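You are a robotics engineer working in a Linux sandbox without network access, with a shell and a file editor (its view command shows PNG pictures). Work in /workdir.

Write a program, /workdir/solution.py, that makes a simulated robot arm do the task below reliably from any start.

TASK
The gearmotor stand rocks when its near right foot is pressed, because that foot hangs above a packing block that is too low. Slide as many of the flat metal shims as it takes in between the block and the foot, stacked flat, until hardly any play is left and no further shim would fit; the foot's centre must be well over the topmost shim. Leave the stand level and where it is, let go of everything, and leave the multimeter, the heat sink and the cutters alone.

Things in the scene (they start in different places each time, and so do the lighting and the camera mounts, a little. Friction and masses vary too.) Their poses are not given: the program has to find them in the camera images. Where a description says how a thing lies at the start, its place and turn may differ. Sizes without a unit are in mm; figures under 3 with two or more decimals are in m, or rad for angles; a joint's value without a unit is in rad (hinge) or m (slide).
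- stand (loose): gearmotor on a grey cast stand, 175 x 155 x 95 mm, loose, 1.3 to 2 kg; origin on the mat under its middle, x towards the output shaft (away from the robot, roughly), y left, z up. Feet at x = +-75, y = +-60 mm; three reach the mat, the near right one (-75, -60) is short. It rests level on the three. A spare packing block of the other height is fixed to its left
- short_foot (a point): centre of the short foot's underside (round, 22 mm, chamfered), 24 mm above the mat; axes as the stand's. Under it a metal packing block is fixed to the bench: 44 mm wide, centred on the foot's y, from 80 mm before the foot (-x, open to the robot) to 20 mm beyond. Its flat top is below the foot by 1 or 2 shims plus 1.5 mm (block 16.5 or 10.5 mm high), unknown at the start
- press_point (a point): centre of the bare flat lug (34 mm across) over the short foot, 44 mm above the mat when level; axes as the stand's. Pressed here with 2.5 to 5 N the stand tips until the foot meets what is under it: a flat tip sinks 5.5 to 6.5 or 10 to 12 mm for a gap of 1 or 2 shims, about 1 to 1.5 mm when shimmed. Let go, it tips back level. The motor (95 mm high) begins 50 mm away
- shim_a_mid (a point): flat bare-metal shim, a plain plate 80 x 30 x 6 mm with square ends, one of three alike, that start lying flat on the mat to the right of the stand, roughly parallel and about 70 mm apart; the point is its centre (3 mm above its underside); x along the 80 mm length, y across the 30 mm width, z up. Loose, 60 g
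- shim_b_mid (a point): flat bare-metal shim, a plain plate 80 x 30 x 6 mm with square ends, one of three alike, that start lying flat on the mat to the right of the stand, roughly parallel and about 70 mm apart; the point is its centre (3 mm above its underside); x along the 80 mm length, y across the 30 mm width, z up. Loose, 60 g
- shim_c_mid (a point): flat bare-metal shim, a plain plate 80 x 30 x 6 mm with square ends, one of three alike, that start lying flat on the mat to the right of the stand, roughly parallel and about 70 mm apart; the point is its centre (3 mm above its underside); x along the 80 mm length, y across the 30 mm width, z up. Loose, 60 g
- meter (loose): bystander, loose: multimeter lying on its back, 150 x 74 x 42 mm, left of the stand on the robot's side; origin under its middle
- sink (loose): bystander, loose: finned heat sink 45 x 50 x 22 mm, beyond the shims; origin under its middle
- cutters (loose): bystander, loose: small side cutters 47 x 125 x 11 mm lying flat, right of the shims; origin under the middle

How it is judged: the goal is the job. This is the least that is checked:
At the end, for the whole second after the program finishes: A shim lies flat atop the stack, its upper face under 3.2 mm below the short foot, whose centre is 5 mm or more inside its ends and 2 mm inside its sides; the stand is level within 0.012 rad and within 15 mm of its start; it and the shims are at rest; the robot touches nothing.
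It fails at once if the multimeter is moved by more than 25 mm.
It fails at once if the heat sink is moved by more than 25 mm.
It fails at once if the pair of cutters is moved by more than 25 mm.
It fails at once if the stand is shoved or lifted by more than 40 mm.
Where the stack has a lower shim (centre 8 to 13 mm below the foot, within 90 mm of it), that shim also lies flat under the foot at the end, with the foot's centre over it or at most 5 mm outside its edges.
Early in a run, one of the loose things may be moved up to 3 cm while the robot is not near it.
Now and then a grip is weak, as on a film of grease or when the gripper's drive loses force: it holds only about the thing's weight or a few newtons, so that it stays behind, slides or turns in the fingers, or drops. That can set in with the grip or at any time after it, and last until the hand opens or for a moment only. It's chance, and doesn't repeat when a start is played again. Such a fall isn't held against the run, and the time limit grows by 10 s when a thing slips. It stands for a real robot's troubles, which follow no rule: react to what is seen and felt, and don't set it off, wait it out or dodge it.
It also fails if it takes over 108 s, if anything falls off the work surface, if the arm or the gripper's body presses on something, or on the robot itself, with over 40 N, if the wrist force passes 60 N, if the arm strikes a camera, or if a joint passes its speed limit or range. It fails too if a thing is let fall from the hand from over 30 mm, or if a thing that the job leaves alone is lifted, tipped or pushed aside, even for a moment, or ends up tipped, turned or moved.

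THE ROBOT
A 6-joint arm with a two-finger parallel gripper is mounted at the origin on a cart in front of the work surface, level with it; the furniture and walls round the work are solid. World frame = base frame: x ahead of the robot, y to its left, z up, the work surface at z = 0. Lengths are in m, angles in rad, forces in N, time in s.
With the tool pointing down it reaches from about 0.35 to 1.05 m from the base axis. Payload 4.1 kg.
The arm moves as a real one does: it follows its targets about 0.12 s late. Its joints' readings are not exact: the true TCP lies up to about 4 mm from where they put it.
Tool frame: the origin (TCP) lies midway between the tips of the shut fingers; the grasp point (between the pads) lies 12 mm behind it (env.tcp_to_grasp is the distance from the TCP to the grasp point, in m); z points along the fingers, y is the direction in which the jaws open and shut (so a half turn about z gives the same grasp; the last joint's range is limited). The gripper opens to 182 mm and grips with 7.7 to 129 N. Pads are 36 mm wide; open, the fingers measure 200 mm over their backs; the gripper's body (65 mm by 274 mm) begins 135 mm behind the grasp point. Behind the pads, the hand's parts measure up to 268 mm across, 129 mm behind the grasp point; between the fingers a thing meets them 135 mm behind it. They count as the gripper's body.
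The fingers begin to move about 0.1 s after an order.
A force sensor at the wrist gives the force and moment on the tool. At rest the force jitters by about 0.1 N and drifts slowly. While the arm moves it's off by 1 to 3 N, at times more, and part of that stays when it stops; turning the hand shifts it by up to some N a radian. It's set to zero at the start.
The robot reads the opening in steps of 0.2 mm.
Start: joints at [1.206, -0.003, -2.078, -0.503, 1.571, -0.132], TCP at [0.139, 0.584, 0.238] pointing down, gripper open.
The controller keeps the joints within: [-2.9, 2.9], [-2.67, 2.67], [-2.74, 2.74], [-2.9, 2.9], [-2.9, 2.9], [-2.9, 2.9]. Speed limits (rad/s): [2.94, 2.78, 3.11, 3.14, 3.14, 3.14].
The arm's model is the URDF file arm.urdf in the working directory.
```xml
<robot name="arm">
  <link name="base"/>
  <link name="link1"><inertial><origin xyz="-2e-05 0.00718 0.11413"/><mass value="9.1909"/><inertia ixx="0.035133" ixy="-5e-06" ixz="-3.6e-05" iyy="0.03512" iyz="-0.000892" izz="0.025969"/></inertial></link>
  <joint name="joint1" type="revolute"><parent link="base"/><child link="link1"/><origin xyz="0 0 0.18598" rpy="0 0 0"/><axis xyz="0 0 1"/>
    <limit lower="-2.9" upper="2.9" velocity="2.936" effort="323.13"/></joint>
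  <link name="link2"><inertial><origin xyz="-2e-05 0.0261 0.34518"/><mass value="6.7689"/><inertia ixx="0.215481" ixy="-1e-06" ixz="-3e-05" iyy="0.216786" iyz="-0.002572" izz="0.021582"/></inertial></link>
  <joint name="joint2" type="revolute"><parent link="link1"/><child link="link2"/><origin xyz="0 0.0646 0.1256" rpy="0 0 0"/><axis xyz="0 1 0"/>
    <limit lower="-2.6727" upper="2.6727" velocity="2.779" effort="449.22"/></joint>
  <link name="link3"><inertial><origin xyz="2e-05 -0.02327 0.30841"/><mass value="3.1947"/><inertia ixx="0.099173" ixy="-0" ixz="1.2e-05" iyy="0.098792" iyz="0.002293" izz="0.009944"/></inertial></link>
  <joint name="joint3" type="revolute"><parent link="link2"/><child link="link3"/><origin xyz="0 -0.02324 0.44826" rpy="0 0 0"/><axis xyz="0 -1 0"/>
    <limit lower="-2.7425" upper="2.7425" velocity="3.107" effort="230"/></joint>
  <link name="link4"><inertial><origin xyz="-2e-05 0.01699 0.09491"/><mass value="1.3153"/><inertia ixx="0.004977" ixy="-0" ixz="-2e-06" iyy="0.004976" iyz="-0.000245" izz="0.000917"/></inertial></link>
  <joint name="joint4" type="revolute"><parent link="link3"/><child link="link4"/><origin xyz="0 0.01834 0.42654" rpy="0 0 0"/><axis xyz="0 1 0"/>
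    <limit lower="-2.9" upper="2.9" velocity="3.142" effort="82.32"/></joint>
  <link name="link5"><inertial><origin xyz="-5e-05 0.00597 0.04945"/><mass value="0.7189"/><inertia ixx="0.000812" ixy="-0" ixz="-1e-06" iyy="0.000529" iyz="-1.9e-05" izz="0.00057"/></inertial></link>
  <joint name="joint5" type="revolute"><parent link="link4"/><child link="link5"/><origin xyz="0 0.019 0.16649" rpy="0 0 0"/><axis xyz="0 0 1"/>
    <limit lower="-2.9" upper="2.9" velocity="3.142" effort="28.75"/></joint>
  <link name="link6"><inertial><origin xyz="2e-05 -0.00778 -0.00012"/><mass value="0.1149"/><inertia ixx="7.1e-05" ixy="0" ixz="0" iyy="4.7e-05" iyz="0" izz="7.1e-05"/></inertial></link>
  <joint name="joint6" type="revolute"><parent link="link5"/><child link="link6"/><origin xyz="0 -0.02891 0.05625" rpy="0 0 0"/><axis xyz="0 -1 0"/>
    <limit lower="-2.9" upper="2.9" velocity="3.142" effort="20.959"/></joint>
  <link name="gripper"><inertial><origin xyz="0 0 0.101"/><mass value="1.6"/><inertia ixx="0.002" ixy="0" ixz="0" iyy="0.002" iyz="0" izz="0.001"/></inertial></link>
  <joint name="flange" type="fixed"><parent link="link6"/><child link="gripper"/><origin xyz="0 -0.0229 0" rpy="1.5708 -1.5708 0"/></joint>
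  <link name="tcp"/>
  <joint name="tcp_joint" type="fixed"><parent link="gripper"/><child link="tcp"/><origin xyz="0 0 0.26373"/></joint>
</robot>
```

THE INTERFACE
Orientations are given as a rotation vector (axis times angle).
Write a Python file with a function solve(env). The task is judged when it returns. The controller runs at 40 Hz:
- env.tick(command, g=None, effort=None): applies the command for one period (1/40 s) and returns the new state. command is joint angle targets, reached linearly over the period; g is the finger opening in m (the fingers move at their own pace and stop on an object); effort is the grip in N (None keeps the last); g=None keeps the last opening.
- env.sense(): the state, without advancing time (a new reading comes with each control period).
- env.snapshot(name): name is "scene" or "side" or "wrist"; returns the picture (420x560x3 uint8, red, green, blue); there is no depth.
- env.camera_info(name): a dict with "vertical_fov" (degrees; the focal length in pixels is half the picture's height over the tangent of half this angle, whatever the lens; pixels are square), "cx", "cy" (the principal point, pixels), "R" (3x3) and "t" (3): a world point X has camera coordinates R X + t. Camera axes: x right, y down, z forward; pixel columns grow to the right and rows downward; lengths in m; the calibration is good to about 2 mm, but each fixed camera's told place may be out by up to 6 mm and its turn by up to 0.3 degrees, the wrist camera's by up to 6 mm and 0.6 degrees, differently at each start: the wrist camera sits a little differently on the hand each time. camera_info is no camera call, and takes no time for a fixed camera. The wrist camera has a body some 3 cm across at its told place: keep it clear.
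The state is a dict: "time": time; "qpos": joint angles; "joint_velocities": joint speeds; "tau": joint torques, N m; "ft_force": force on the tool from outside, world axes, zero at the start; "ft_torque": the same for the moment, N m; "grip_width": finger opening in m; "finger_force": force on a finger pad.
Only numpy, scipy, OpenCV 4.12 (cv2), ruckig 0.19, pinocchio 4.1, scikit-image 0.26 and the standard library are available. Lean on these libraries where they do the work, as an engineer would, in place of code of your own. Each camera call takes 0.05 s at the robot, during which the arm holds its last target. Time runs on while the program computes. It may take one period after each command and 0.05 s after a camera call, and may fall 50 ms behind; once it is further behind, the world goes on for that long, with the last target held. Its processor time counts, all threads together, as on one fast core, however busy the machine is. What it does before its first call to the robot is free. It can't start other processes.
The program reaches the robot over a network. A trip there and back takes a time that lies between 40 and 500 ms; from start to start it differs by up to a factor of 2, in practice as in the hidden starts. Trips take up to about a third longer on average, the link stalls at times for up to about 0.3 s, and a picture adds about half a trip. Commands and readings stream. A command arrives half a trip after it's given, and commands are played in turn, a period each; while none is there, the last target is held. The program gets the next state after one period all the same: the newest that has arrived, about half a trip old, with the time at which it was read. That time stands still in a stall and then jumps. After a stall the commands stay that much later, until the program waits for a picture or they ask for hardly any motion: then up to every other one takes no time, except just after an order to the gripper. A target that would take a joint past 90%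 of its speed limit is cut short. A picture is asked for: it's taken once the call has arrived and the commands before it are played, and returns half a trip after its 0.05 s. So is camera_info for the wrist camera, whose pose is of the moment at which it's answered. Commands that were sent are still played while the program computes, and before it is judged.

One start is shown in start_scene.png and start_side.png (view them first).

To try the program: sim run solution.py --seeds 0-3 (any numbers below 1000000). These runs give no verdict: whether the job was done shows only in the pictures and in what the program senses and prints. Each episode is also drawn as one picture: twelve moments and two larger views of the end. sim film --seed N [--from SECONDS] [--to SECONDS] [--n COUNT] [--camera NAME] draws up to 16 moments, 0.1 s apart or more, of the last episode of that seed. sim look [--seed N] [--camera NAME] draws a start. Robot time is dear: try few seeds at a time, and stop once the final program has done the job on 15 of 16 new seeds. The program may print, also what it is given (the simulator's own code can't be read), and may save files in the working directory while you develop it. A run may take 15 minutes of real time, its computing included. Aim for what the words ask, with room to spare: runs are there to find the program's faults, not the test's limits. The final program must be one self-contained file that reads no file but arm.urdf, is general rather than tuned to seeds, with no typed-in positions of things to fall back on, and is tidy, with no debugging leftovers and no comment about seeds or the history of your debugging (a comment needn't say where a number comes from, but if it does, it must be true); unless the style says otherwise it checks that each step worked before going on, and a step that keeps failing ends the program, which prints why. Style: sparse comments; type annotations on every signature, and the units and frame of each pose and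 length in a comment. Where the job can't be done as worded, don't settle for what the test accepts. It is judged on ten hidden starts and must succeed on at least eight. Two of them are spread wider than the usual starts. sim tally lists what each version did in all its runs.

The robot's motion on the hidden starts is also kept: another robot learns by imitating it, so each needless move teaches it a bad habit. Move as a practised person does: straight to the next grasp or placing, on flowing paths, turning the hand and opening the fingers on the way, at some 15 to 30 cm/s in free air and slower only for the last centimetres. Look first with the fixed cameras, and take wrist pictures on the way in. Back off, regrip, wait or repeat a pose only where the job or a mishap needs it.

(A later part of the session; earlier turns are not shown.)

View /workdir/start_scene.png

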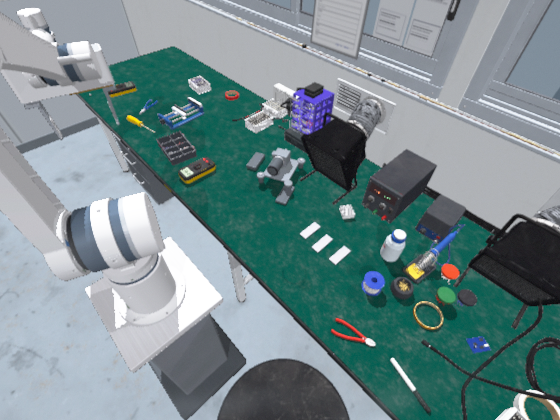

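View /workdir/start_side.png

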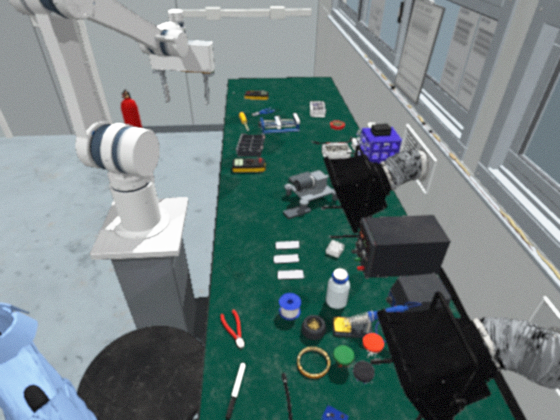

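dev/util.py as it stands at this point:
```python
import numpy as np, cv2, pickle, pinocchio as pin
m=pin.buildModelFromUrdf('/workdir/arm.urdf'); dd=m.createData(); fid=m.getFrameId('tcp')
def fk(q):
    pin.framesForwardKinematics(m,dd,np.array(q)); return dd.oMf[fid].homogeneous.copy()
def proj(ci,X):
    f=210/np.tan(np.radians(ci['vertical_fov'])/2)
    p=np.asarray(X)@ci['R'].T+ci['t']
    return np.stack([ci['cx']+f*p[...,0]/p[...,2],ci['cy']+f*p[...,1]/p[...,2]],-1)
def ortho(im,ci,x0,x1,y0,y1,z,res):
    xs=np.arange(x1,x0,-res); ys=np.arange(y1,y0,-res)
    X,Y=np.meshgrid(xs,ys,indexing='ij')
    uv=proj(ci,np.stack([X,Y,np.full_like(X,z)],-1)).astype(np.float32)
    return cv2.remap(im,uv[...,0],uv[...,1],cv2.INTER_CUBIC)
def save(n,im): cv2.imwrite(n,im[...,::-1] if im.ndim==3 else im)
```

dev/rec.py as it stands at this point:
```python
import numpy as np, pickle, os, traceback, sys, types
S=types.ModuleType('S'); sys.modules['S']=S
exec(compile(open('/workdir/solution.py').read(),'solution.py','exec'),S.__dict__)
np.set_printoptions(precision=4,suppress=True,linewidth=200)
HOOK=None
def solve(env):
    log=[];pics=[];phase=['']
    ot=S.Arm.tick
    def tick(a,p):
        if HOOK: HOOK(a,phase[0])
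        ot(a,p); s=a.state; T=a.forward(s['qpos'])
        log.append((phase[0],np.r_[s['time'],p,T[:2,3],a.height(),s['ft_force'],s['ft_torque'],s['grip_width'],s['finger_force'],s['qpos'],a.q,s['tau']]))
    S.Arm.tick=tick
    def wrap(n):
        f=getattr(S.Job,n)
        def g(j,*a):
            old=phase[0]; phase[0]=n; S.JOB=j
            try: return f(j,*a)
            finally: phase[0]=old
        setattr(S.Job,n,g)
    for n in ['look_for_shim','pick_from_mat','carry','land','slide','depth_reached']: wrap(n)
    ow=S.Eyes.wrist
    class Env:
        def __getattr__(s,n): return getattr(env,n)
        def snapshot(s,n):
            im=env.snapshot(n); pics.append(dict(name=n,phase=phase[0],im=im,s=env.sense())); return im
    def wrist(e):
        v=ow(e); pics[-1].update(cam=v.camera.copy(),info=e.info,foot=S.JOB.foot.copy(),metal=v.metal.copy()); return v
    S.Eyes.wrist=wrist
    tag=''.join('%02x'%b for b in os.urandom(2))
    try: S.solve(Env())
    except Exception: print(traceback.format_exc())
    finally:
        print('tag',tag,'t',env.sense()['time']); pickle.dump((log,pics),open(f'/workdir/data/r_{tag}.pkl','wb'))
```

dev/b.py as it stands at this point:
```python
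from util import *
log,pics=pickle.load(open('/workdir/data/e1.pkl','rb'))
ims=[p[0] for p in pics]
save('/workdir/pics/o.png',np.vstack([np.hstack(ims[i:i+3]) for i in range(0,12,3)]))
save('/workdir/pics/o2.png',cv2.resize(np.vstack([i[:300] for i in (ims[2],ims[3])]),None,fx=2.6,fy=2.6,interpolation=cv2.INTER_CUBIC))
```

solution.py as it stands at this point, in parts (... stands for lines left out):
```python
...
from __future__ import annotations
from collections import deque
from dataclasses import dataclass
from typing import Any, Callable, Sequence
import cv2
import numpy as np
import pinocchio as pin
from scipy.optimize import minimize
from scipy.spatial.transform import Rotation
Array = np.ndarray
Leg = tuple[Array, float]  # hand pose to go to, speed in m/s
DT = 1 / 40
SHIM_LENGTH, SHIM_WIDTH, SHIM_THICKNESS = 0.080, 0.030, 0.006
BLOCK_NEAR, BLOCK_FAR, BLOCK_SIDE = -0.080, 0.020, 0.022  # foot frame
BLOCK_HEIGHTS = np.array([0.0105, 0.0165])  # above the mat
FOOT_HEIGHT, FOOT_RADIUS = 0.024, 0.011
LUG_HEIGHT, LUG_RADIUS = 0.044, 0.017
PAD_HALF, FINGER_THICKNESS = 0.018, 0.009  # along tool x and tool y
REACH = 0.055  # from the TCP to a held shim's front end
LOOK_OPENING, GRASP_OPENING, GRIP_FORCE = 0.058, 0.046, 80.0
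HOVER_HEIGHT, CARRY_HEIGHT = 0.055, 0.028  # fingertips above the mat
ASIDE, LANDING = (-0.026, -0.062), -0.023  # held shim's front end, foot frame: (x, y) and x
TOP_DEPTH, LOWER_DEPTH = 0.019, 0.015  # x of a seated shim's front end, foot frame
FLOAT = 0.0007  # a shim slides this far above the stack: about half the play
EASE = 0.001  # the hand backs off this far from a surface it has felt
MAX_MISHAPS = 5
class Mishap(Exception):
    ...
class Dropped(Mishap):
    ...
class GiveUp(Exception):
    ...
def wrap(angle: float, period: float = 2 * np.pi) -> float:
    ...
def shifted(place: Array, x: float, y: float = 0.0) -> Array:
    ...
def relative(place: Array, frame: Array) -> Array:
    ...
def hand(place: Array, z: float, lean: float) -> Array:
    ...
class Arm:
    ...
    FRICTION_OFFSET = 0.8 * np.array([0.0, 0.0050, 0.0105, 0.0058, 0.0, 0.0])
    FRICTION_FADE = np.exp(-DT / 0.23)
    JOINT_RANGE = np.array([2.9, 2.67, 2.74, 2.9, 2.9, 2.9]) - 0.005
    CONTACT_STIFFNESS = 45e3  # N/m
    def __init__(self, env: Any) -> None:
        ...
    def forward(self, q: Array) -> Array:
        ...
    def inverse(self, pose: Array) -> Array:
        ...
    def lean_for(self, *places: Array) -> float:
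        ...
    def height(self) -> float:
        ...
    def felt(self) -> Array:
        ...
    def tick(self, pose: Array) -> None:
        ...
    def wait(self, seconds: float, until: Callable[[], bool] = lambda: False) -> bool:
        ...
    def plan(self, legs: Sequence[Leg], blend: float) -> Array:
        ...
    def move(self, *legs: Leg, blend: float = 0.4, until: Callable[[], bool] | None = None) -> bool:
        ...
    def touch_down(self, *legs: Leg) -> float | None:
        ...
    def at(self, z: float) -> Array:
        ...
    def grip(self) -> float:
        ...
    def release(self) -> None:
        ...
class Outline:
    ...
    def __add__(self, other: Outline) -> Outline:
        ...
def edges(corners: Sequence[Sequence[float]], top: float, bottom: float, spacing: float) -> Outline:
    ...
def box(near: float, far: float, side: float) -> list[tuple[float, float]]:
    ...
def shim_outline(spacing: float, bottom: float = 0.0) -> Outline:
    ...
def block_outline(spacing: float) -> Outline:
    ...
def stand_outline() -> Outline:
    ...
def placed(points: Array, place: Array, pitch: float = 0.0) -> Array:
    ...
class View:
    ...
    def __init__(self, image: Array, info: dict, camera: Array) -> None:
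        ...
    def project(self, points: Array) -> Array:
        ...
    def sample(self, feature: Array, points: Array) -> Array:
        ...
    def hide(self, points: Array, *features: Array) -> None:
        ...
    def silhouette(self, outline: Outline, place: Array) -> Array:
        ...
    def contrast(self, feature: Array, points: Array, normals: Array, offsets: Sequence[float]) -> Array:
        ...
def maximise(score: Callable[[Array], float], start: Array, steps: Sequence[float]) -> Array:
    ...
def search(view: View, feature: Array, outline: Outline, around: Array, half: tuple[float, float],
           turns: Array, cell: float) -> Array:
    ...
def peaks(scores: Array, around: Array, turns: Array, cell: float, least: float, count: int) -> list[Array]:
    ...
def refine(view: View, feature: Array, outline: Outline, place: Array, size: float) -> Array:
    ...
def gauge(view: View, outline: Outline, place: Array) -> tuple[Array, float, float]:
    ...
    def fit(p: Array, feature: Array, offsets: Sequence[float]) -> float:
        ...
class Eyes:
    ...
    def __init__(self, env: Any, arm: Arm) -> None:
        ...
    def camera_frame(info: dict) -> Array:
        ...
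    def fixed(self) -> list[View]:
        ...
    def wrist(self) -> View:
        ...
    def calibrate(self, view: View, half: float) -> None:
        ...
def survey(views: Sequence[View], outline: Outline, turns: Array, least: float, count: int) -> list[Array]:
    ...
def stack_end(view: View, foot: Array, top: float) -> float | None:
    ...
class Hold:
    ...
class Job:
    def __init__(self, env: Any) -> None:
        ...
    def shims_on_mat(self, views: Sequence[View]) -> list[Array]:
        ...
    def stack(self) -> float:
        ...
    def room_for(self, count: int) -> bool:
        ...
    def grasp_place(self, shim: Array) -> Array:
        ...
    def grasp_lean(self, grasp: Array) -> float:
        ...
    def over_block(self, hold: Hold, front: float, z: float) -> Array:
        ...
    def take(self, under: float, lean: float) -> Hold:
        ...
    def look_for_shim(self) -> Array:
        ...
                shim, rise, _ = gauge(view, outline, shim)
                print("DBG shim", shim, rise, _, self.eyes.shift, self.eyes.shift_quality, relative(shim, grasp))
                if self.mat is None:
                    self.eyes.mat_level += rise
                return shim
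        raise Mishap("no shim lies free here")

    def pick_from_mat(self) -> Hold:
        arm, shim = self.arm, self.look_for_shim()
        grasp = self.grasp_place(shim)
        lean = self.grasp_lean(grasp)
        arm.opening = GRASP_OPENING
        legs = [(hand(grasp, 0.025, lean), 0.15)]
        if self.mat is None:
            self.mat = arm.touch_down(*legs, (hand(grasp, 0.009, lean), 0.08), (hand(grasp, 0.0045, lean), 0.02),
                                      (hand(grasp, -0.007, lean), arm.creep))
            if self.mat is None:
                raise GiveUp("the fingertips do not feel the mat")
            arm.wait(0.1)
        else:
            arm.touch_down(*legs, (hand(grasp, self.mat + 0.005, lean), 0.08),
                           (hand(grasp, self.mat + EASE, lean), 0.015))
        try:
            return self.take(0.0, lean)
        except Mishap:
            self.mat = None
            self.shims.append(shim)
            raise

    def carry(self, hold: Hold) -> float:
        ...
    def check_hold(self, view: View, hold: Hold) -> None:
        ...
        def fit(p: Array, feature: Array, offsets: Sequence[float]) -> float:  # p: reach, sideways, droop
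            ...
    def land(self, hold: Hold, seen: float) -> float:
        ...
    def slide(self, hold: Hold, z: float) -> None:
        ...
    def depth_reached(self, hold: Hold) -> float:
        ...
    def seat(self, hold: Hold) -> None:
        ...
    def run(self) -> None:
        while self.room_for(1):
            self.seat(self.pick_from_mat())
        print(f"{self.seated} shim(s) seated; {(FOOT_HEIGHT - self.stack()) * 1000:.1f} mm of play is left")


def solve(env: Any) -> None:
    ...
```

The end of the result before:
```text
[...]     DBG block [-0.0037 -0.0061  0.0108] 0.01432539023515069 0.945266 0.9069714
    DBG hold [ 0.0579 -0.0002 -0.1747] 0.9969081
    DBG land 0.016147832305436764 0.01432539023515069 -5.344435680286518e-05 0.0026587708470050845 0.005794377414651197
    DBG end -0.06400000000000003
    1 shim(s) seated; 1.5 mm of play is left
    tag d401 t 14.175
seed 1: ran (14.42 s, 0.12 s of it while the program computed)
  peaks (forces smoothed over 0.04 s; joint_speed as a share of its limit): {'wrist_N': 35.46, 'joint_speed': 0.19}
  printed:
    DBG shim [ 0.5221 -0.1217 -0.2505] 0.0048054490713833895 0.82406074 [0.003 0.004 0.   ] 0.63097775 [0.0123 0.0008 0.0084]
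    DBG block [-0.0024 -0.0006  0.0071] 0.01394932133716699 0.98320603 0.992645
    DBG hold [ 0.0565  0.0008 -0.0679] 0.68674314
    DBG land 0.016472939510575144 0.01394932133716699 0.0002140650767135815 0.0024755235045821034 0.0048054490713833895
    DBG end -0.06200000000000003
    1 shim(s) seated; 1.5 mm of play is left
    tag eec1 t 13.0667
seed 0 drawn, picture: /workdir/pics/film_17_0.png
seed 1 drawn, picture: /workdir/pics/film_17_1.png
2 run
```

```bash
cd /workdir/dev; cat > show.py <<'E'
import sys; from util import *
np.set_printoptions(precision=2,suppress=True,linewidth=200,threshold=100000)
def plot(L,ph,series,H=230,W=1700,name=''):
    im=np.full((H,W,3),255,np.uint8); lo=min(s.min() for s in series); hi=max(s.max() for s in series)
    for i in range(1,len(ph)):
        if ph[i]!=ph[i-1]: x=int(i/len(L)*W); cv2.line(im,(x,0),(x,H),(200,200,200)); cv2.putText(im,ph[i],(x,30),0,.4,(0,0,0))
    for s,c in zip(series,[(255,0,0),(0,150,0),(0,0,255),(0,0,0)]):
        cv2.polylines(im,[np.c_[np.arange(len(s))/len(s)*W,(hi-s)/(hi-lo)*(H-10)+5].astype(np.int32)],False,c,1,cv2.LINE_AA)
    cv2.putText(im,f'{hi:.1f} {name}',(5,15),0,.5,(0,0,0));cv2.putText(im,f'{lo:.1f}',(5,H-5),0,.5,(0,0,0)); return im
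out=[];P=[]
for tag in sys.argv[1:]:
    log,pics=pickle.load(open(f'/workdir/data/r_{tag}.pkl','rb'))
    ph=[l[0] for l in log]; L=np.array([l[1] for l in log]); k=ph.index('pick_from_mat'); L=L[k:];ph=ph[k:]
    out+=[plot(L,ph,[np.clip(L[:,3],-1,.032)*1e3,np.clip(L[:,8],-1,.032)*1e3],H=380,name=tag+' z'),plot(L,ph,[L[:,9+i]-L[0,9+i] for i in range(3)],H=200,name='F')]
    P+=[p['im'][:300] for p in pics if p['name']=='wrist']
while len(P)%3: P.append(P[0]*0)
pp=np.vstack([np.hstack(P[i:i+3]) for i in range(0,len(P),3)])
save('/workdir/pics/o.png',np.vstack(out)); save('/workdir/pics/o2.png',pp)
E
python show.py d401 eec1; cat > tab.py <<'E'
import sys; from util import *
np.set_printoptions(precision=2,suppress=True,linewidth=200,threshold=100000)
log,pics=pickle.load(open(f'/workdir/data/r_{sys.argv[1]}.pkl','rb'))
for ph,l in log:
    if ph in sys.argv[2:]: print(ph[:5],np.r_[l[0],l[1:4]*1e3,l[6:9]*1e3,l[9:12],l[15]*1e3,l[16]])
E
python tab.py d401 pick_from_mat land slide | awk 'NR>25'
```

View /workdir/pics/o.png

View /workdir/pics/o2.png

```text
pick_ [  5.36 539.24 -72.16   8.34 539.44 -71.34  32.79   5.34  -6.96   0.32  45.94   0.  ]
pick_ [  5.38 539.24 -72.16   7.57 539.18 -71.49  29.39   5.36  -6.8   -0.26  45.94   0.  ]
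pick_ [  5.41 539.24 -72.16   6.93 538.91 -71.61  26.13   4.98  -6.62  -1.1   45.94   0.  ]
pick_ [  5.43 539.24 -72.16   6.38 538.64 -71.7   23.01   5.3   -7.22  -0.83  45.94   0.  ]
pick_ [  5.45 539.24 -72.16   5.92 538.5  -71.73  21.09   5.1   -7.21  -0.49  45.94   0.  ]
pick_ [  5.47 539.24 -72.16   5.51 538.3  -71.78  18.41   5.12  -7.09  -0.69  45.94   0.  ]
pick_ [  5.51 539.24 -72.16   5.15 538.08 -71.8   15.27   5.09  -7.46  -0.69  45.94   0.  ]
pick_ [  5.53 539.24 -72.16   4.84 538.   -71.8   13.28   5.39  -7.25  -0.72  45.94   0.  ]
pick_ [  5.57 539.24 -72.16   4.57 537.97 -71.83  11.07   4.99  -7.33  -0.5   45.94   0.  ]
pick_ [  5.58 539.24 -72.16   4.33 537.99 -71.86  10.12   5.08  -7.04  -0.52  45.94   0.  ]
pick_ [  5.61 539.24 -72.16   4.14 538.08 -71.83   8.96   5.27  -6.71  -0.47  45.94   0.  ]
pick_ [  5.62 539.24 -72.16   3.97 538.14 -71.88   8.3    5.02  -6.78  -0.57  45.94   0.  ]
pick_ [  5.66 539.24 -72.16   3.83 538.32 -71.96   7.26   5.46  -6.91  -0.48  45.94   0.  ]
pick_ [  5.68 539.24 -72.16   3.7  538.45 -71.99   6.66   5.51  -6.94  -0.11  45.94   0.  ]
pick_ [  5.71 539.24 -72.16   3.57 538.68 -72.04   6.27   5.51  -7.38  -0.2   45.94   0.  ]
pick_ [  5.73 539.24 -72.16   3.44 538.81 -72.07   5.91   5.67  -7.25   0.18  45.94   0.  ]
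pick_ [  5.76 539.24 -72.16   3.32 539.02 -72.12   5.68   5.47  -7.2   -0.14  45.94   0.  ]
pick_ [  5.78 539.24 -72.16   3.19 539.15 -72.14   5.47   5.44  -7.26  -0.04  45.94   0.  ]
pick_ [  5.81 539.24 -72.16   3.07 539.3  -72.21   5.31   5.49  -6.78  -0.14  45.94   0.  ]
pick_ [  5.83 539.24 -72.16   2.94 539.43 -72.26   5.15   5.38  -7.02  -0.18  45.94   0.  ]
pick_ [  5.86 539.24 -72.16   2.82 539.49 -72.25   4.99   5.44  -6.89  -0.03  45.94   0.  ]
pick_ [  5.88 539.24 -72.16   2.69 539.57 -72.27   4.85   5.42  -7.08   0.11  45.94   0.  ]
pick_ [  5.91 539.24 -72.16   2.57 539.62 -72.28   4.71   5.46  -6.97  -0.06  45.94   0.  ]
pick_ [  5.93 539.24 -72.16   2.44 539.65 -72.31   4.57   5.57  -6.81  -0.06  45.94   0.  ]
pick_ [  5.96 539.24 -72.16   2.32 539.69 -72.33   4.47   5.41  -6.91  -0.19  45.94   0.  ]
pick_ [  5.97 539.24 -72.16   2.19 539.63 -72.31   4.37   5.51  -7.17   0.2   45.94   0.  ]
pick_ [  6.   539.24 -72.16   2.07 539.67 -72.33   4.21   5.66  -6.87   0.19  45.94   0.  ]
pick_ [  6.03 539.24 -72.16   1.94 539.71 -72.32   4.04   5.46  -6.95  -0.04  45.94   0.  ]
pick_ [  6.06 539.24 -72.16   1.82 539.65 -72.31   3.83   5.45  -6.94  -0.02  45.94   0.  ]
pick_ [  6.08 539.24 -72.16   1.69 539.7  -72.3    3.75   5.41  -6.76  -0.18  45.94   0.  ]
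pick_ [  6.1  539.24 -72.16   1.57 539.65 -72.3    3.6    5.4   -6.69   0.04  45.94   0.  ]
pick_ [  6.12 539.24 -72.16   1.44 539.65 -72.33   3.48   5.34  -6.87  -0.11  45.94   0.  ]
pick_ [  6.16 539.24 -72.16   1.32 539.63 -72.3    3.24   5.34  -6.86  -0.06  45.94   0.  ]
pick_ [  6.18 539.24 -72.16   1.19 539.6  -72.3    3.08   5.33  -6.95   0.02  45.94   0.  ]
pick_ [  6.21 539.24 -72.16   1.07 539.6  -72.28   2.94   5.33  -7.05  -0.13  45.94   0.  ]
pick_ [  6.23 539.24 -72.16   0.94 539.55 -72.3    2.75   5.26  -7.06  -0.02  45.94   0.  ]
pick_ [  6.26 539.24 -72.16   0.82 539.52 -72.26   2.59   5.26  -7.03  -0.12  45.94   0.  ]
pick_ [  6.28 539.24 -72.16   0.69 539.53 -72.29   2.45   4.    -6.45   3.28  45.94   1.99]
pick_ [  6.31 539.24 -72.16   0.57 539.6  -72.34   2.4   -1.25  -4.6   11.79  45.94   6.07]
pick_ [  6.33 539.24 -72.16   1.19 539.67 -72.31   2.39  -4.64  -3.49  16.95  45.94   8.45]
pick_ [  6.35 539.24 -72.16   2.44 539.7  -72.33   2.33  -9.5   -1.59  23.92  45.94  11.94]
pick_ [  6.38 539.24 -72.16   3.36 539.73 -72.35   2.3  -11.31  -1.03  29.6   45.94  14.89]
pick_ [  6.41 539.24 -72.16   3.66 539.73 -72.35   2.28 -11.1   -1.04  30.24  45.94  15.18]
pick_ [  6.43 539.24 -72.16   3.66 539.74 -72.38   2.29 -11.68  -0.96  31.84  45.94  15.93]
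pick_ [  6.46 539.24 -72.16   3.66 539.75 -72.35   2.26 -13.69  -0.32  35.22  45.94  17.69]
pick_ [  6.48 539.24 -72.16   3.66 539.76 -72.36   2.22 -16.98   0.76  40.46  45.94  20.25]
pick_ [  6.51 539.24 -72.16   3.66 539.78 -72.34   2.21 -20.64   1.65  46.13  45.94  23.09]
pick_ [  6.53 539.24 -72.16   3.66 539.78 -72.36   2.18 -22.39   2.23  50.98  45.94  25.52]
pick_ [  6.56 539.24 -72.16   3.66 539.76 -72.34   2.19 -20.55   1.64  49.54  45.94  24.86]
pick_ [  6.58 539.24 -72.16   3.66 539.77 -72.34   2.21 -17.51   0.82  41.03  45.94  20.62]
pick_ [  6.61 539.24 -72.16   3.66 539.8  -72.32   2.34  -2.62  -4.47   9.67  45.94   5.29]
pick_ [  6.62 539.24 -72.16   3.66 539.82 -72.36   2.52   6.59  -7.5    0.64  45.94   0.  ]
pick_ [  6.65 539.24 -72.16   3.66 539.62 -72.31   2.66   5.27  -6.56  -0.63  45.94   0.  ]
pick_ [  6.67 539.24 -72.16   3.66 539.44 -72.26   2.8    5.38  -6.9    0.31  45.94   0.  ]
pick_ [  6.7  539.24 -72.16   3.66 539.39 -72.24   2.93   5.52  -6.95   0.21  45.94   0.  ]
pick_ [  6.73 539.24 -72.16   3.66 539.21 -72.18   2.99   5.45  -6.94   0.23  45.94   0.  ]
pick_ [  6.76 539.24 -72.16   3.66 538.99 -72.16   2.92   5.31  -6.92   0.18  45.94   0.  ]
pick_ [  6.78 539.24 -72.16   3.66 538.86 -72.1    2.87   5.27  -7.02  -0.14  45.94   0.  ]
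pick_ [  6.81 539.24 -72.16   3.66 538.64 -72.03   2.71   5.37  -7.1   -0.28  45.59   0.  ]
pick_ [  6.83 539.24 -72.16   3.66 538.47 -71.99   2.61   5.07  -6.84  -0.13  43.15   0.  ]
pick_ [  6.86 539.24 -72.16   3.66 538.45 -71.99   2.62   5.07  -6.9   -0.23  39.15   0.  ]
pick_ [  6.88 539.24 -72.16   3.66 538.33 -71.93   2.54   5.19  -6.82  -0.2   34.1    0.  ]
pick_ [  6.91 539.24 -72.16   3.66 538.34 -71.94   2.61   4.42  -8.14  -0.01  29.41  80.36]
pick_ [  6.93 539.24 -72.16   3.66 538.32 -71.93   2.62   5.24  -6.58  -0.67  29.23  80.03]
land [  8.69 509.59 108.59  30.6  510.64 107.52  31.7    4.22  -2.86  -0.62  29.75  25.72]
land [  8.72 509.54 108.64  30.6  510.62 107.52  31.7    4.33  -2.95  -0.52  29.75  25.72]
land [  8.74 509.42 108.8   30.59 510.6  107.58  31.71   4.31  -2.98  -0.57  29.75  25.72]
land [  8.77 509.19 109.11  30.56 510.54 107.64  31.7    4.47  -2.88  -0.77  29.75  25.72]
land [  8.79 508.78 109.65  30.52 510.53 107.71  31.71   4.48  -2.88  -0.69  29.75  25.72]
land [  8.82 508.16 110.47  30.45 510.49 107.78  31.71   4.13  -2.75  -0.89  29.75  25.72]
land [  8.84 507.29 111.61  30.35 510.43 107.86  31.69   4.27  -2.84  -0.65  29.75  25.72]
land [  8.87 506.16 113.1   30.23 510.4  107.94  31.69   4.22  -2.8   -0.8   29.75  25.72]
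land [  8.88 504.76 114.94  30.07 510.37 108.02  31.67   4.24  -2.82  -0.78  29.75  25.72]
land [  8.91 503.12 117.1   29.89 510.35 108.07  31.68   4.22  -2.99  -0.58  29.75  25.72]
land [  8.93 501.26 119.54  29.69 510.3  108.13  31.65   4.08  -2.86  -0.71  29.75  25.72]
land [  8.97 499.24 122.21  29.47 510.23 108.29  31.64   4.17  -3.15  -0.47  29.75  25.72]
land [  8.99 497.09 125.03  29.23 510.18 108.39  31.64   4.35  -3.17  -0.36  29.75  25.72]
land [  9.02 494.87 127.95  28.99 510.05 108.61  31.61   4.43  -3.23  -0.39  29.75  25.72]
land [  9.04 492.62 130.92  28.74 509.88 108.92  31.57   4.43  -3.47  -0.31  29.75  25.72]
land [  9.07 490.37 133.88  28.49 509.54 109.38  31.47   4.42  -3.81  -0.43  29.75  25.72]
land [  9.08 488.17 136.78  28.23 509.21 109.84  31.38   4.33  -3.87  -0.19  29.75  25.72]
land [  9.11 486.07 139.58  27.97 508.45 110.69  31.11   4.58  -3.88  -0.38  29.75  25.72]
land [  9.14 484.1  142.21  27.68 507.16 112.3   30.72   5.3   -3.67   0.03  29.75  25.72]
land [  9.15 482.33 144.62  27.36 506.73 112.75  30.55   5.3   -3.74  -0.13  29.75  25.72]
land [  9.19 480.8  146.75  27.02 504.19 115.72  29.72   5.19  -4.38  -0.26  29.75  25.72]
land [  9.22 479.55 148.57  26.64 502.19 117.89  29.01   4.69  -4.22  -0.88  29.75  25.72]
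land [  9.23 478.58 150.05  26.22 500.73 119.45  28.53   4.51  -3.47  -1.14  29.75  25.72]
land [  9.27 477.9  151.21  25.76 497.65 122.96  27.7    5.09  -3.4   -0.81  29.75  25.72]
land [  9.29 477.48 152.06  25.27 495.24 125.78  27.2    4.86  -3.35  -1.41  29.75  25.72]
land [  9.32 477.29 152.66  24.75 492.83 128.7   26.79   4.37  -2.99  -1.22  29.75  25.72]
land [  9.32 477.26 153.05  24.2  492.07 129.67  26.7    4.6   -2.79  -0.98  29.75  25.72]
land [  9.37 477.36 153.31  23.65 488.29 134.68  26.4    4.13  -2.59  -0.95  29.75  25.72]
land [  9.39 477.53 153.48  23.09 486.13 137.59  26.27   3.2   -2.59  -0.42  29.75  25.72]
land [  9.42 477.72 153.61  22.54 484.18 140.4   26.17   3.72  -2.51  -0.06  29.75  25.72]
land [  9.43 477.91 153.72  22.01 482.91 142.17  26.04   3.68  -1.95   0.4   29.75  25.72]
land [  9.45 478.08 153.83  21.52 481.76 143.85  25.84   3.84  -2.01   0.53  29.75  25.72]
land [  9.45 478.23 153.92  21.07 481.76 143.85  25.84   3.84  -2.01   0.53  29.75  25.72]
land [  9.45 478.36 154.    20.67 481.76 143.85  25.84   3.84  -2.01   0.53  29.75  25.72]
land [  9.54 478.47 154.06  20.32 477.43 150.8   25.1    3.45  -2.04  -1.19  29.75  25.72]
land [  9.57 478.55 154.11  20.02 477.12 152.    25.04   3.07  -2.21  -0.62  29.75  25.72]
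land [  9.6  478.61 154.14  19.78 477.3  153.18  25.     4.78  -2.37   0.83  29.75  25.72]
land [  9.62 478.64 154.16  19.57 477.3  153.59  24.81   4.29  -2.1   -0.09  29.75  25.72]
land [  9.64 478.67 154.18  19.4  477.26 153.93  24.4    4.71  -2.62   0.04  29.75  25.72]
land [  9.67 478.68 154.18  19.25 477.22 154.11  23.9    2.73  -3.03  -0.99  29.75  25.72]
land [  9.69 478.68 154.19  19.12 477.57 154.23  23.53   3.48  -2.87  -1.    29.75  25.72]
land [  9.72 478.68 154.19  18.99 478.29 154.34  23.32   3.51  -3.26  -1.11  29.75  25.72]
land [  9.74 478.68 154.19  18.87 479.24 154.48  23.21   4.09  -2.86  -0.55  29.75  25.72]
land [  9.77 478.68 154.19  18.74 480.15 154.64  23.1    4.35  -2.62  -0.18  29.75  25.72]
land [  9.79 478.68 154.19  18.62 480.83 154.71  22.84   4.54  -2.66  -0.23  29.75  25.72]
land [  9.82 478.68 154.19  18.49 481.2  154.81  22.46   4.88  -2.74  -0.37  29.75  25.72]
land [  9.84 478.68 154.19  18.37 481.43 154.84  22.07   4.77  -2.8   -0.1   29.75  25.72]
land [  9.86 478.68 154.19  18.24 481.39 154.85  21.73   4.31  -2.82  -0.45  29.75  25.72]
land [  9.89 478.68 154.19  18.12 481.26 154.85  21.12   3.72  -2.97  -0.91  29.75  25.72]
land [  9.92 478.68 154.19  17.99 481.14 154.8   20.7    4.11  -2.75  -0.71  29.75  25.72]
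land [  9.94 478.68 154.19  17.87 481.1  154.81  20.4    4.19  -2.76  -0.76  29.75  25.72]
land [  9.97 478.68 154.19  17.74 481.13 154.78  20.21   3.83  -2.96  -0.83  29.75  25.72]
land [  9.99 478.68 154.19  17.62 481.14 154.77  20.06   4.09  -2.8   -0.56  29.75  25.72]
land [ 10.02 478.68 154.19  17.49 481.24 154.82  20.01   3.88  -2.93  -0.51  29.75  25.72]
land [ 10.04 478.68 154.19  17.37 481.3  154.85  19.95   3.99  -2.86  -0.4   29.75  25.72]
land [ 10.07 478.68 154.19  17.24 481.42 154.82  19.92   4.13  -2.96  -0.37  29.75  25.72]
land [ 10.09 478.68 154.19  17.12 481.47 154.87  19.88   4.12  -2.88  -0.27  29.75  25.72]
land [ 10.12 478.68 154.19  16.99 481.51 154.85  19.82   4.43  -2.92  -0.38  29.75  25.72]
land [ 10.14 478.68 154.19  16.87 481.55 154.87  19.76   4.09  -2.69  -0.35  29.75  25.72]
land [ 10.16 478.68 154.19  16.74 481.6  154.89  19.74   4.24  -2.66  -0.35  29.75  25.72]
land [ 10.18 478.68 154.19  16.62 481.66 154.87  19.67   4.25  -2.79  -0.47  29.75  25.72]
land [ 10.22 478.68 154.19  16.49 481.77 154.9   19.6    4.11  -2.87  -0.37  29.75  25.72]
land [ 10.24 478.68 154.19  16.37 481.72 154.92  19.44   4.19  -2.81  -0.2   29.75  25.72]
land [ 10.26 478.68 154.19  16.24 481.77 154.89  19.39   3.97  -2.8   -0.43  29.75  25.72]
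land [ 10.29 478.68 154.19  16.12 481.82 154.9   19.27   4.25  -3.07  -0.43  29.75  25.72]
land [ 10.32 478.68 154.19  15.99 481.81 154.88  19.13   4.26  -3.06  -0.45  29.75  25.72]
land [ 10.34 478.68 154.19  15.87 481.68 154.87  18.94   4.7   -2.98  -0.11  29.75  25.72]
land [ 10.37 478.68 154.19  15.74 481.45 154.82  18.73   5.91  -3.38   2.2   29.75  25.72]
land [ 10.39 478.68 154.19  15.62 481.29 154.79  18.59   5.1   -3.23   6.96  29.75  28.42]
land [ 10.42 478.68 154.19  16.24 481.25 154.76  18.53   5.69  -3.39  11.19  29.75  28.01]
land [ 10.44 478.68 154.19  17.49 481.24 154.81  18.52   5.24  -3.43  13.28  29.75  27.56]
land [ 10.47 478.68 154.19  18.74 481.26 154.78  18.47   4.29  -3.75  16.06  29.75  27.71]
land [ 10.49 478.68 154.19  19.56 481.26 154.81  18.45   3.05  -4.09  17.97  29.75  27.76]
land [ 10.52 478.68 154.19  19.75 481.33 154.81  18.44   2.87  -3.35  19.14  29.75  27.21]
slide [ 10.54 478.68 154.19  19.75 481.41 154.85  18.43   2.99  -3.21  19.91  29.75  26.78]
slide [ 10.57 478.68 154.19  19.75 481.51 154.87  18.41   2.81  -3.34  20.61  29.75  26.63]
slide [ 10.59 478.68 154.19  19.75 481.67 154.89  18.42   3.07  -3.07  21.81  29.93  26.66]
slide [ 10.62 478.68 154.19  19.75 481.78 154.92  18.4    2.89  -3.22  22.99  29.93  26.73]
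slide [ 10.64 478.68 154.19  19.75 481.88 154.94  18.37   2.75  -3.41  25.26  29.93  27.16]
slide [ 10.66 478.68 154.19  19.75 481.87 154.93  18.36   4.27  -3.12  23.62  29.93  26.2 ]
slide [ 10.68 478.69 154.19  19.75 481.89 154.91  18.38   4.73  -2.75  22.5   29.93  25.74]
slide [ 10.72 478.7  154.2   19.75 481.72 154.89  18.47   4.96  -2.89   7.18  29.93  19.92]
slide [ 10.74 478.74 154.22  19.75 481.25 154.79  18.51   4.86  -3.08   5.05  29.75  22.51]
slide [ 10.75 478.83 154.27  19.75 481.07 154.76  18.57   4.49  -2.95   3.69  29.75  22.6 ]
slide [ 10.78 478.96 154.35  19.75 480.36 154.69  18.77   3.4   -3.06  -0.83  29.75  23.91]
slide [ 10.81 479.15 154.47  19.74 480.12 154.63  19.07   4.05  -3.01  -0.32  29.75  25.09]
slide [ 10.83 479.4  154.62  19.74 479.88 154.59  19.31   3.95  -2.92  -0.46  29.75  25.5 ]
slide [ 10.86 479.71 154.8   19.73 479.81 154.56  19.54   4.11  -2.81  -0.21  29.75  25.65]
slide [ 10.89 480.05 155.01  19.73 479.72 154.54  19.77   4.24  -2.82  -0.05  29.75  25.7 ]
slide [ 10.92 480.42 155.23  19.72 479.64 154.56  19.85   4.3   -2.73  -0.35  29.75  25.72]
slide [ 10.93 480.8  155.46  19.71 479.57 154.58  19.86   4.28  -2.84  -0.53  29.75  25.72]
slide [ 10.97 481.19 155.69  19.7  479.45 154.54  19.84   4.18  -2.6   -0.41  29.75  25.72]
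slide [ 10.99 481.57 155.93  19.7  479.36 154.52  19.79   4.14  -2.56  -0.65  29.75  25.72]
slide [ 11.01 481.96 156.16  19.69 479.31 154.5   19.74   4.19  -2.74  -0.69  29.75  25.72]
slide [ 11.03 482.34 156.39  19.68 479.28 154.52  19.72   4.21  -2.65  -0.51  29.75  25.72]
slide [ 11.05 482.73 156.62  19.67 479.19 154.5   19.65   4.35  -2.67  -0.6   29.75  25.72]
slide [ 11.07 483.12 156.85  19.67 479.13 154.47  19.62   4.1   -2.64  -0.74  29.75  25.72]
slide [ 11.12 483.5  157.09  19.66 478.99 154.46  19.54   4.    -2.89  -0.68  29.75  25.72]
slide [ 11.14 483.89 157.32  19.65 478.88 154.43  19.44   3.86  -2.88  -0.49  29.75  25.72]
slide [ 11.17 484.27 157.55  19.64 478.74 154.43  19.33   3.92  -2.67  -0.43  29.75  25.72]
slide [ 11.19 484.66 157.78  19.64 478.56 154.4   19.13   3.98  -2.65  -0.58  29.75  25.72]
slide [ 11.22 485.04 158.01  19.63 478.36 154.36  18.88   3.59  -2.62  -0.78  29.75  25.72]
slide [ 11.23 485.43 158.24  19.62 478.35 154.38  18.76   2.82  -2.79   1.79  29.75  27.16]
slide [ 11.27 485.81 158.48  19.61 478.79 154.44  18.75   3.27  -2.93   2.27  29.75  25.8 ]
slide [ 11.29 486.2  158.71  19.61 479.34 154.54  18.82   3.7   -2.93  -0.19  29.75  24.97]
slide [ 11.32 486.59 158.94  19.6  479.9  154.59  18.83   3.68  -3.07  -0.85  29.75  25.28]
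slide [ 11.33 486.97 159.17  19.59 480.31 154.69  18.87   3.75  -3.22  -0.87  29.75  25.5 ]
slide [ 11.37 487.36 159.4   19.58 481.18 155.01  18.99   3.84  -2.98  -0.68  29.75  25.67]
slide [ 11.39 487.74 159.64  19.58 481.82 155.37  19.11   4.11  -2.9   -0.58  29.75  25.7 ]
slide [ 11.41 488.13 159.87  19.57 482.17 155.62  19.12   4.41  -3.21  -0.95  29.75  25.71]
slide [ 11.44 488.51 160.1   19.56 482.94 156.16  19.23   4.22  -3.03  -1.08  29.75  25.72]
slide [ 11.47 488.9  160.33  19.55 483.42 156.53  19.23   4.11  -2.82  -1.06  29.75  25.72]
slide [ 11.49 489.28 160.56  19.55 483.94 156.89  19.31   4.12  -2.62  -1.06  29.75  25.72]
slide [ 11.51 489.67 160.8   19.54 484.17 157.13  19.27   4.22  -2.73  -1.05  29.75  25.72]
slide [ 11.53 490.06 161.03  19.53 484.48 157.38  19.29   4.13  -2.82  -0.86  29.75  25.72]
slide [ 11.57 490.44 161.26  19.52 485.11 157.91  19.28   4.13  -2.56  -0.67  29.75  25.72]
slide [ 11.58 490.83 161.49  19.52 485.42 158.11  19.28   4.18  -2.66  -0.81  29.75  25.72]
slide [ 11.62 491.21 161.72  19.51 485.92 158.51  19.29   3.94  -2.8   -0.63  29.75  25.72]
slide [ 11.64 491.6  161.95  19.5  486.32 158.78  19.27   4.    -2.93  -0.18  29.75  25.72]
slide [ 11.66 491.98 162.19  19.49 486.6  158.98  19.29   4.19  -2.91  -0.32  29.75  25.72]
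slide [ 11.68 492.37 162.42  19.49 487.01 159.25  19.31   4.25  -2.89  -0.29  29.75  25.72]
slide [ 11.71 492.77 162.66  19.48 487.43 159.47  19.31   4.16  -2.83  -0.45  29.75  25.72]
slide [ 11.74 493.2  162.92  19.47 487.94 159.81  19.33   4.41  -3.16  -0.63  29.75  25.72]
slide [ 11.76 493.66 163.2   19.47 488.24 160.01  19.36   4.21  -2.93  -0.46  29.75  25.72]
slide [ 11.79 494.17 163.5   19.46 488.75 160.31  19.34   4.33  -2.87  -0.86  29.75  25.72]
slide [ 11.82 494.74 163.85  19.46 489.19 160.58  19.37   4.23  -2.97  -0.77  29.75  25.72]
slide [ 11.83 495.36 164.22  19.46 489.43 160.76  19.35   4.13  -2.89  -0.78  29.75  25.72]
slide [ 11.87 496.04 164.62  19.45 489.98 161.05  19.36   3.92  -2.97  -0.66  29.75  25.72]
slide [ 11.89 496.75 165.05  19.45 490.41 161.29  19.4    4.6   -3.15  -0.91  29.75  25.72]
slide [ 11.92 497.48 165.49  19.45 490.78 161.53  19.4    4.69  -2.87  -0.54  29.75  25.72]
slide [ 11.94 498.23 165.94  19.45 491.17 161.74  19.39   4.58  -2.65  -0.71  29.75  25.72]
slide [ 11.97 498.98 166.39  19.45 491.55 161.98  19.39   4.39  -2.73  -0.86  29.75  25.72]
slide [ 11.99 499.73 166.84  19.45 491.96 162.22  19.4    4.42  -2.75  -0.67  29.75  25.72]
slide [ 12.02 500.48 167.29  19.45 492.33 162.44  19.37   4.29  -3.05  -0.99  29.75  25.72]
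slide [ 12.04 501.23 167.75  19.45 492.79 162.67  19.4    4.11  -2.96  -0.77  29.75  25.72]
slide [ 12.06 501.98 168.2   19.45 493.07 162.89  19.41   4.27  -2.67  -0.86  29.75  25.72]
slide [ 12.08 502.73 168.65  19.45 493.54 163.14  19.39   4.21  -2.89  -0.69  29.75  25.72]
slide [ 12.11 503.48 169.1   19.45 494.01 163.47  19.38   4.25  -2.97  -0.65  29.75  25.72]
slide [ 12.14 504.23 169.55  19.45 494.75 163.89  19.38   4.25  -2.95  -0.87  29.75  25.72]
slide [ 12.17 504.97 170.    19.45 495.38 164.3   19.38   4.05  -2.95  -0.97  29.75  25.72]
slide [ 12.19 505.72 170.45  19.45 496.02 164.64  19.36   4.12  -2.99  -0.8   29.75  25.72]
slide [ 12.21 506.47 170.9   19.45 496.5  164.96  19.4    3.97  -3.06  -0.46  29.75  25.72]
slide [ 12.22 507.22 171.35  19.45 497.   165.2   19.4    3.98  -2.68  -0.51  29.75  25.72]
slide [ 12.26 507.97 171.8   19.45 497.96 165.81  19.38   4.07  -2.3   -0.64  29.75  25.72]
slide [ 12.29 508.72 172.26  19.45 499.03 166.42  19.44   3.97  -2.6   -0.72  29.75  25.72]
slide [ 12.32 509.47 172.71  19.45 499.84 166.85  19.44   4.25  -2.53  -0.78  29.75  25.72]
slide [ 12.34 510.22 173.16  19.45 500.59 167.34  19.46   4.18  -2.5   -0.49  29.75  25.72]
slide [ 12.36 510.97 173.61  19.45 501.12 167.66  19.47   4.3   -2.46  -0.79  29.75  25.72]
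slide [ 12.39 511.7  174.04  19.45 502.1  168.27  19.44   3.95  -2.56  -0.7   29.75  25.72]
slide [ 12.41 512.39 174.46  19.45 502.63 168.57  19.44   3.75  -2.51  -0.77  29.75  25.72]
slide [ 12.43 513.01 174.83  19.45 503.17 168.86  19.45   4.    -2.46  -0.82  29.75  25.72]
slide [ 12.47 513.54 175.15  19.45 504.41 169.64  19.47   3.97  -2.3   -0.53  29.75  25.72]
slide [ 12.48 513.97 175.41  19.45 504.86 169.9   19.44   4.22  -2.49  -0.42  29.75  25.72]
slide [ 12.52 514.28 175.6   19.45 505.81 170.53  19.4    4.36  -2.4   -0.83  29.75  25.72]
slide [ 12.53 514.48 175.72  19.45 506.33 170.83  19.41   4.22  -2.17  -0.44  29.75  25.72]
slide [ 12.56 514.6  175.79  19.45 507.07 171.28  19.41   4.24  -2.37  -0.64  29.75  25.72]
slide [ 12.59 514.65 175.82  19.45 508.09 171.86  19.44   4.09  -2.44  -0.69  29.75  25.72]
slide [ 12.62 514.67 175.83  19.45 508.82 172.33  19.42   4.21  -2.61  -0.37  29.75  25.72]
slide [ 12.64 514.67 175.83  19.45 509.53 172.77  19.39   4.05  -2.59  -0.45  29.75  25.72]
slide [ 12.67 514.67 175.83  19.45 510.32 173.23  19.44   3.86  -2.94  -0.76  29.75  25.72]
slide [ 12.69 514.67 175.83  19.45 511.06 173.69  19.44   4.07  -2.85  -0.71  29.75  25.72]
slide [ 12.72 514.67 175.83  19.45 511.75 174.07  19.44   4.13  -2.74  -0.86  29.75  25.72]
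slide [ 12.74 514.67 175.83  19.45 512.45 174.5   19.47   4.35  -2.75  -0.37  29.75  25.72]
slide [ 12.77 514.67 175.83  19.45 513.04 174.86  19.45   4.34  -2.58  -0.5   29.75  25.72]
slide [ 12.79 514.67 175.83  19.45 513.62 175.19  19.49   4.46  -2.25  -0.66  29.75  25.72]
slide [ 12.81 514.67 175.83  19.45 513.9  175.34  19.47   4.7   -2.14  -0.59  29.75  25.72]
slide [ 12.84 514.67 175.83  19.45 514.39 175.62  19.5    4.52  -2.54  -0.47  29.75  25.72]
slide [ 12.86 514.67 175.83  19.45 514.53 175.75  19.49   4.52  -2.62  -0.7   29.75  25.72]
slide [ 12.89 514.67 175.83  19.45 514.73 175.84  19.47   4.38  -2.72  -0.56  29.75  25.72]
slide [ 12.92 514.67 175.83  19.45 514.82 175.93  19.48   4.4   -2.77  -0.64  29.75  25.72]
slide [ 12.94 514.67 175.83  19.45 514.77 175.92  19.44   4.4   -2.76  -0.59  29.75  25.72]
slide [ 12.97 514.67 175.83  19.45 514.74 175.91  19.42   4.26  -2.91  -0.48  29.75  25.72]
slide [ 12.98 514.67 175.83  19.45 514.74 175.91  19.42   4.25  -2.84  -0.49  29.75  25.72]
slide [ 13.02 514.67 175.83  19.45 514.74 175.92  19.41   4.56  -2.72   0.21  32.54   0.  ]
slide [ 13.04 514.67 175.83  19.45 514.76 175.9   19.42   4.24  -2.78   0.12  36.71   0.  ]
```

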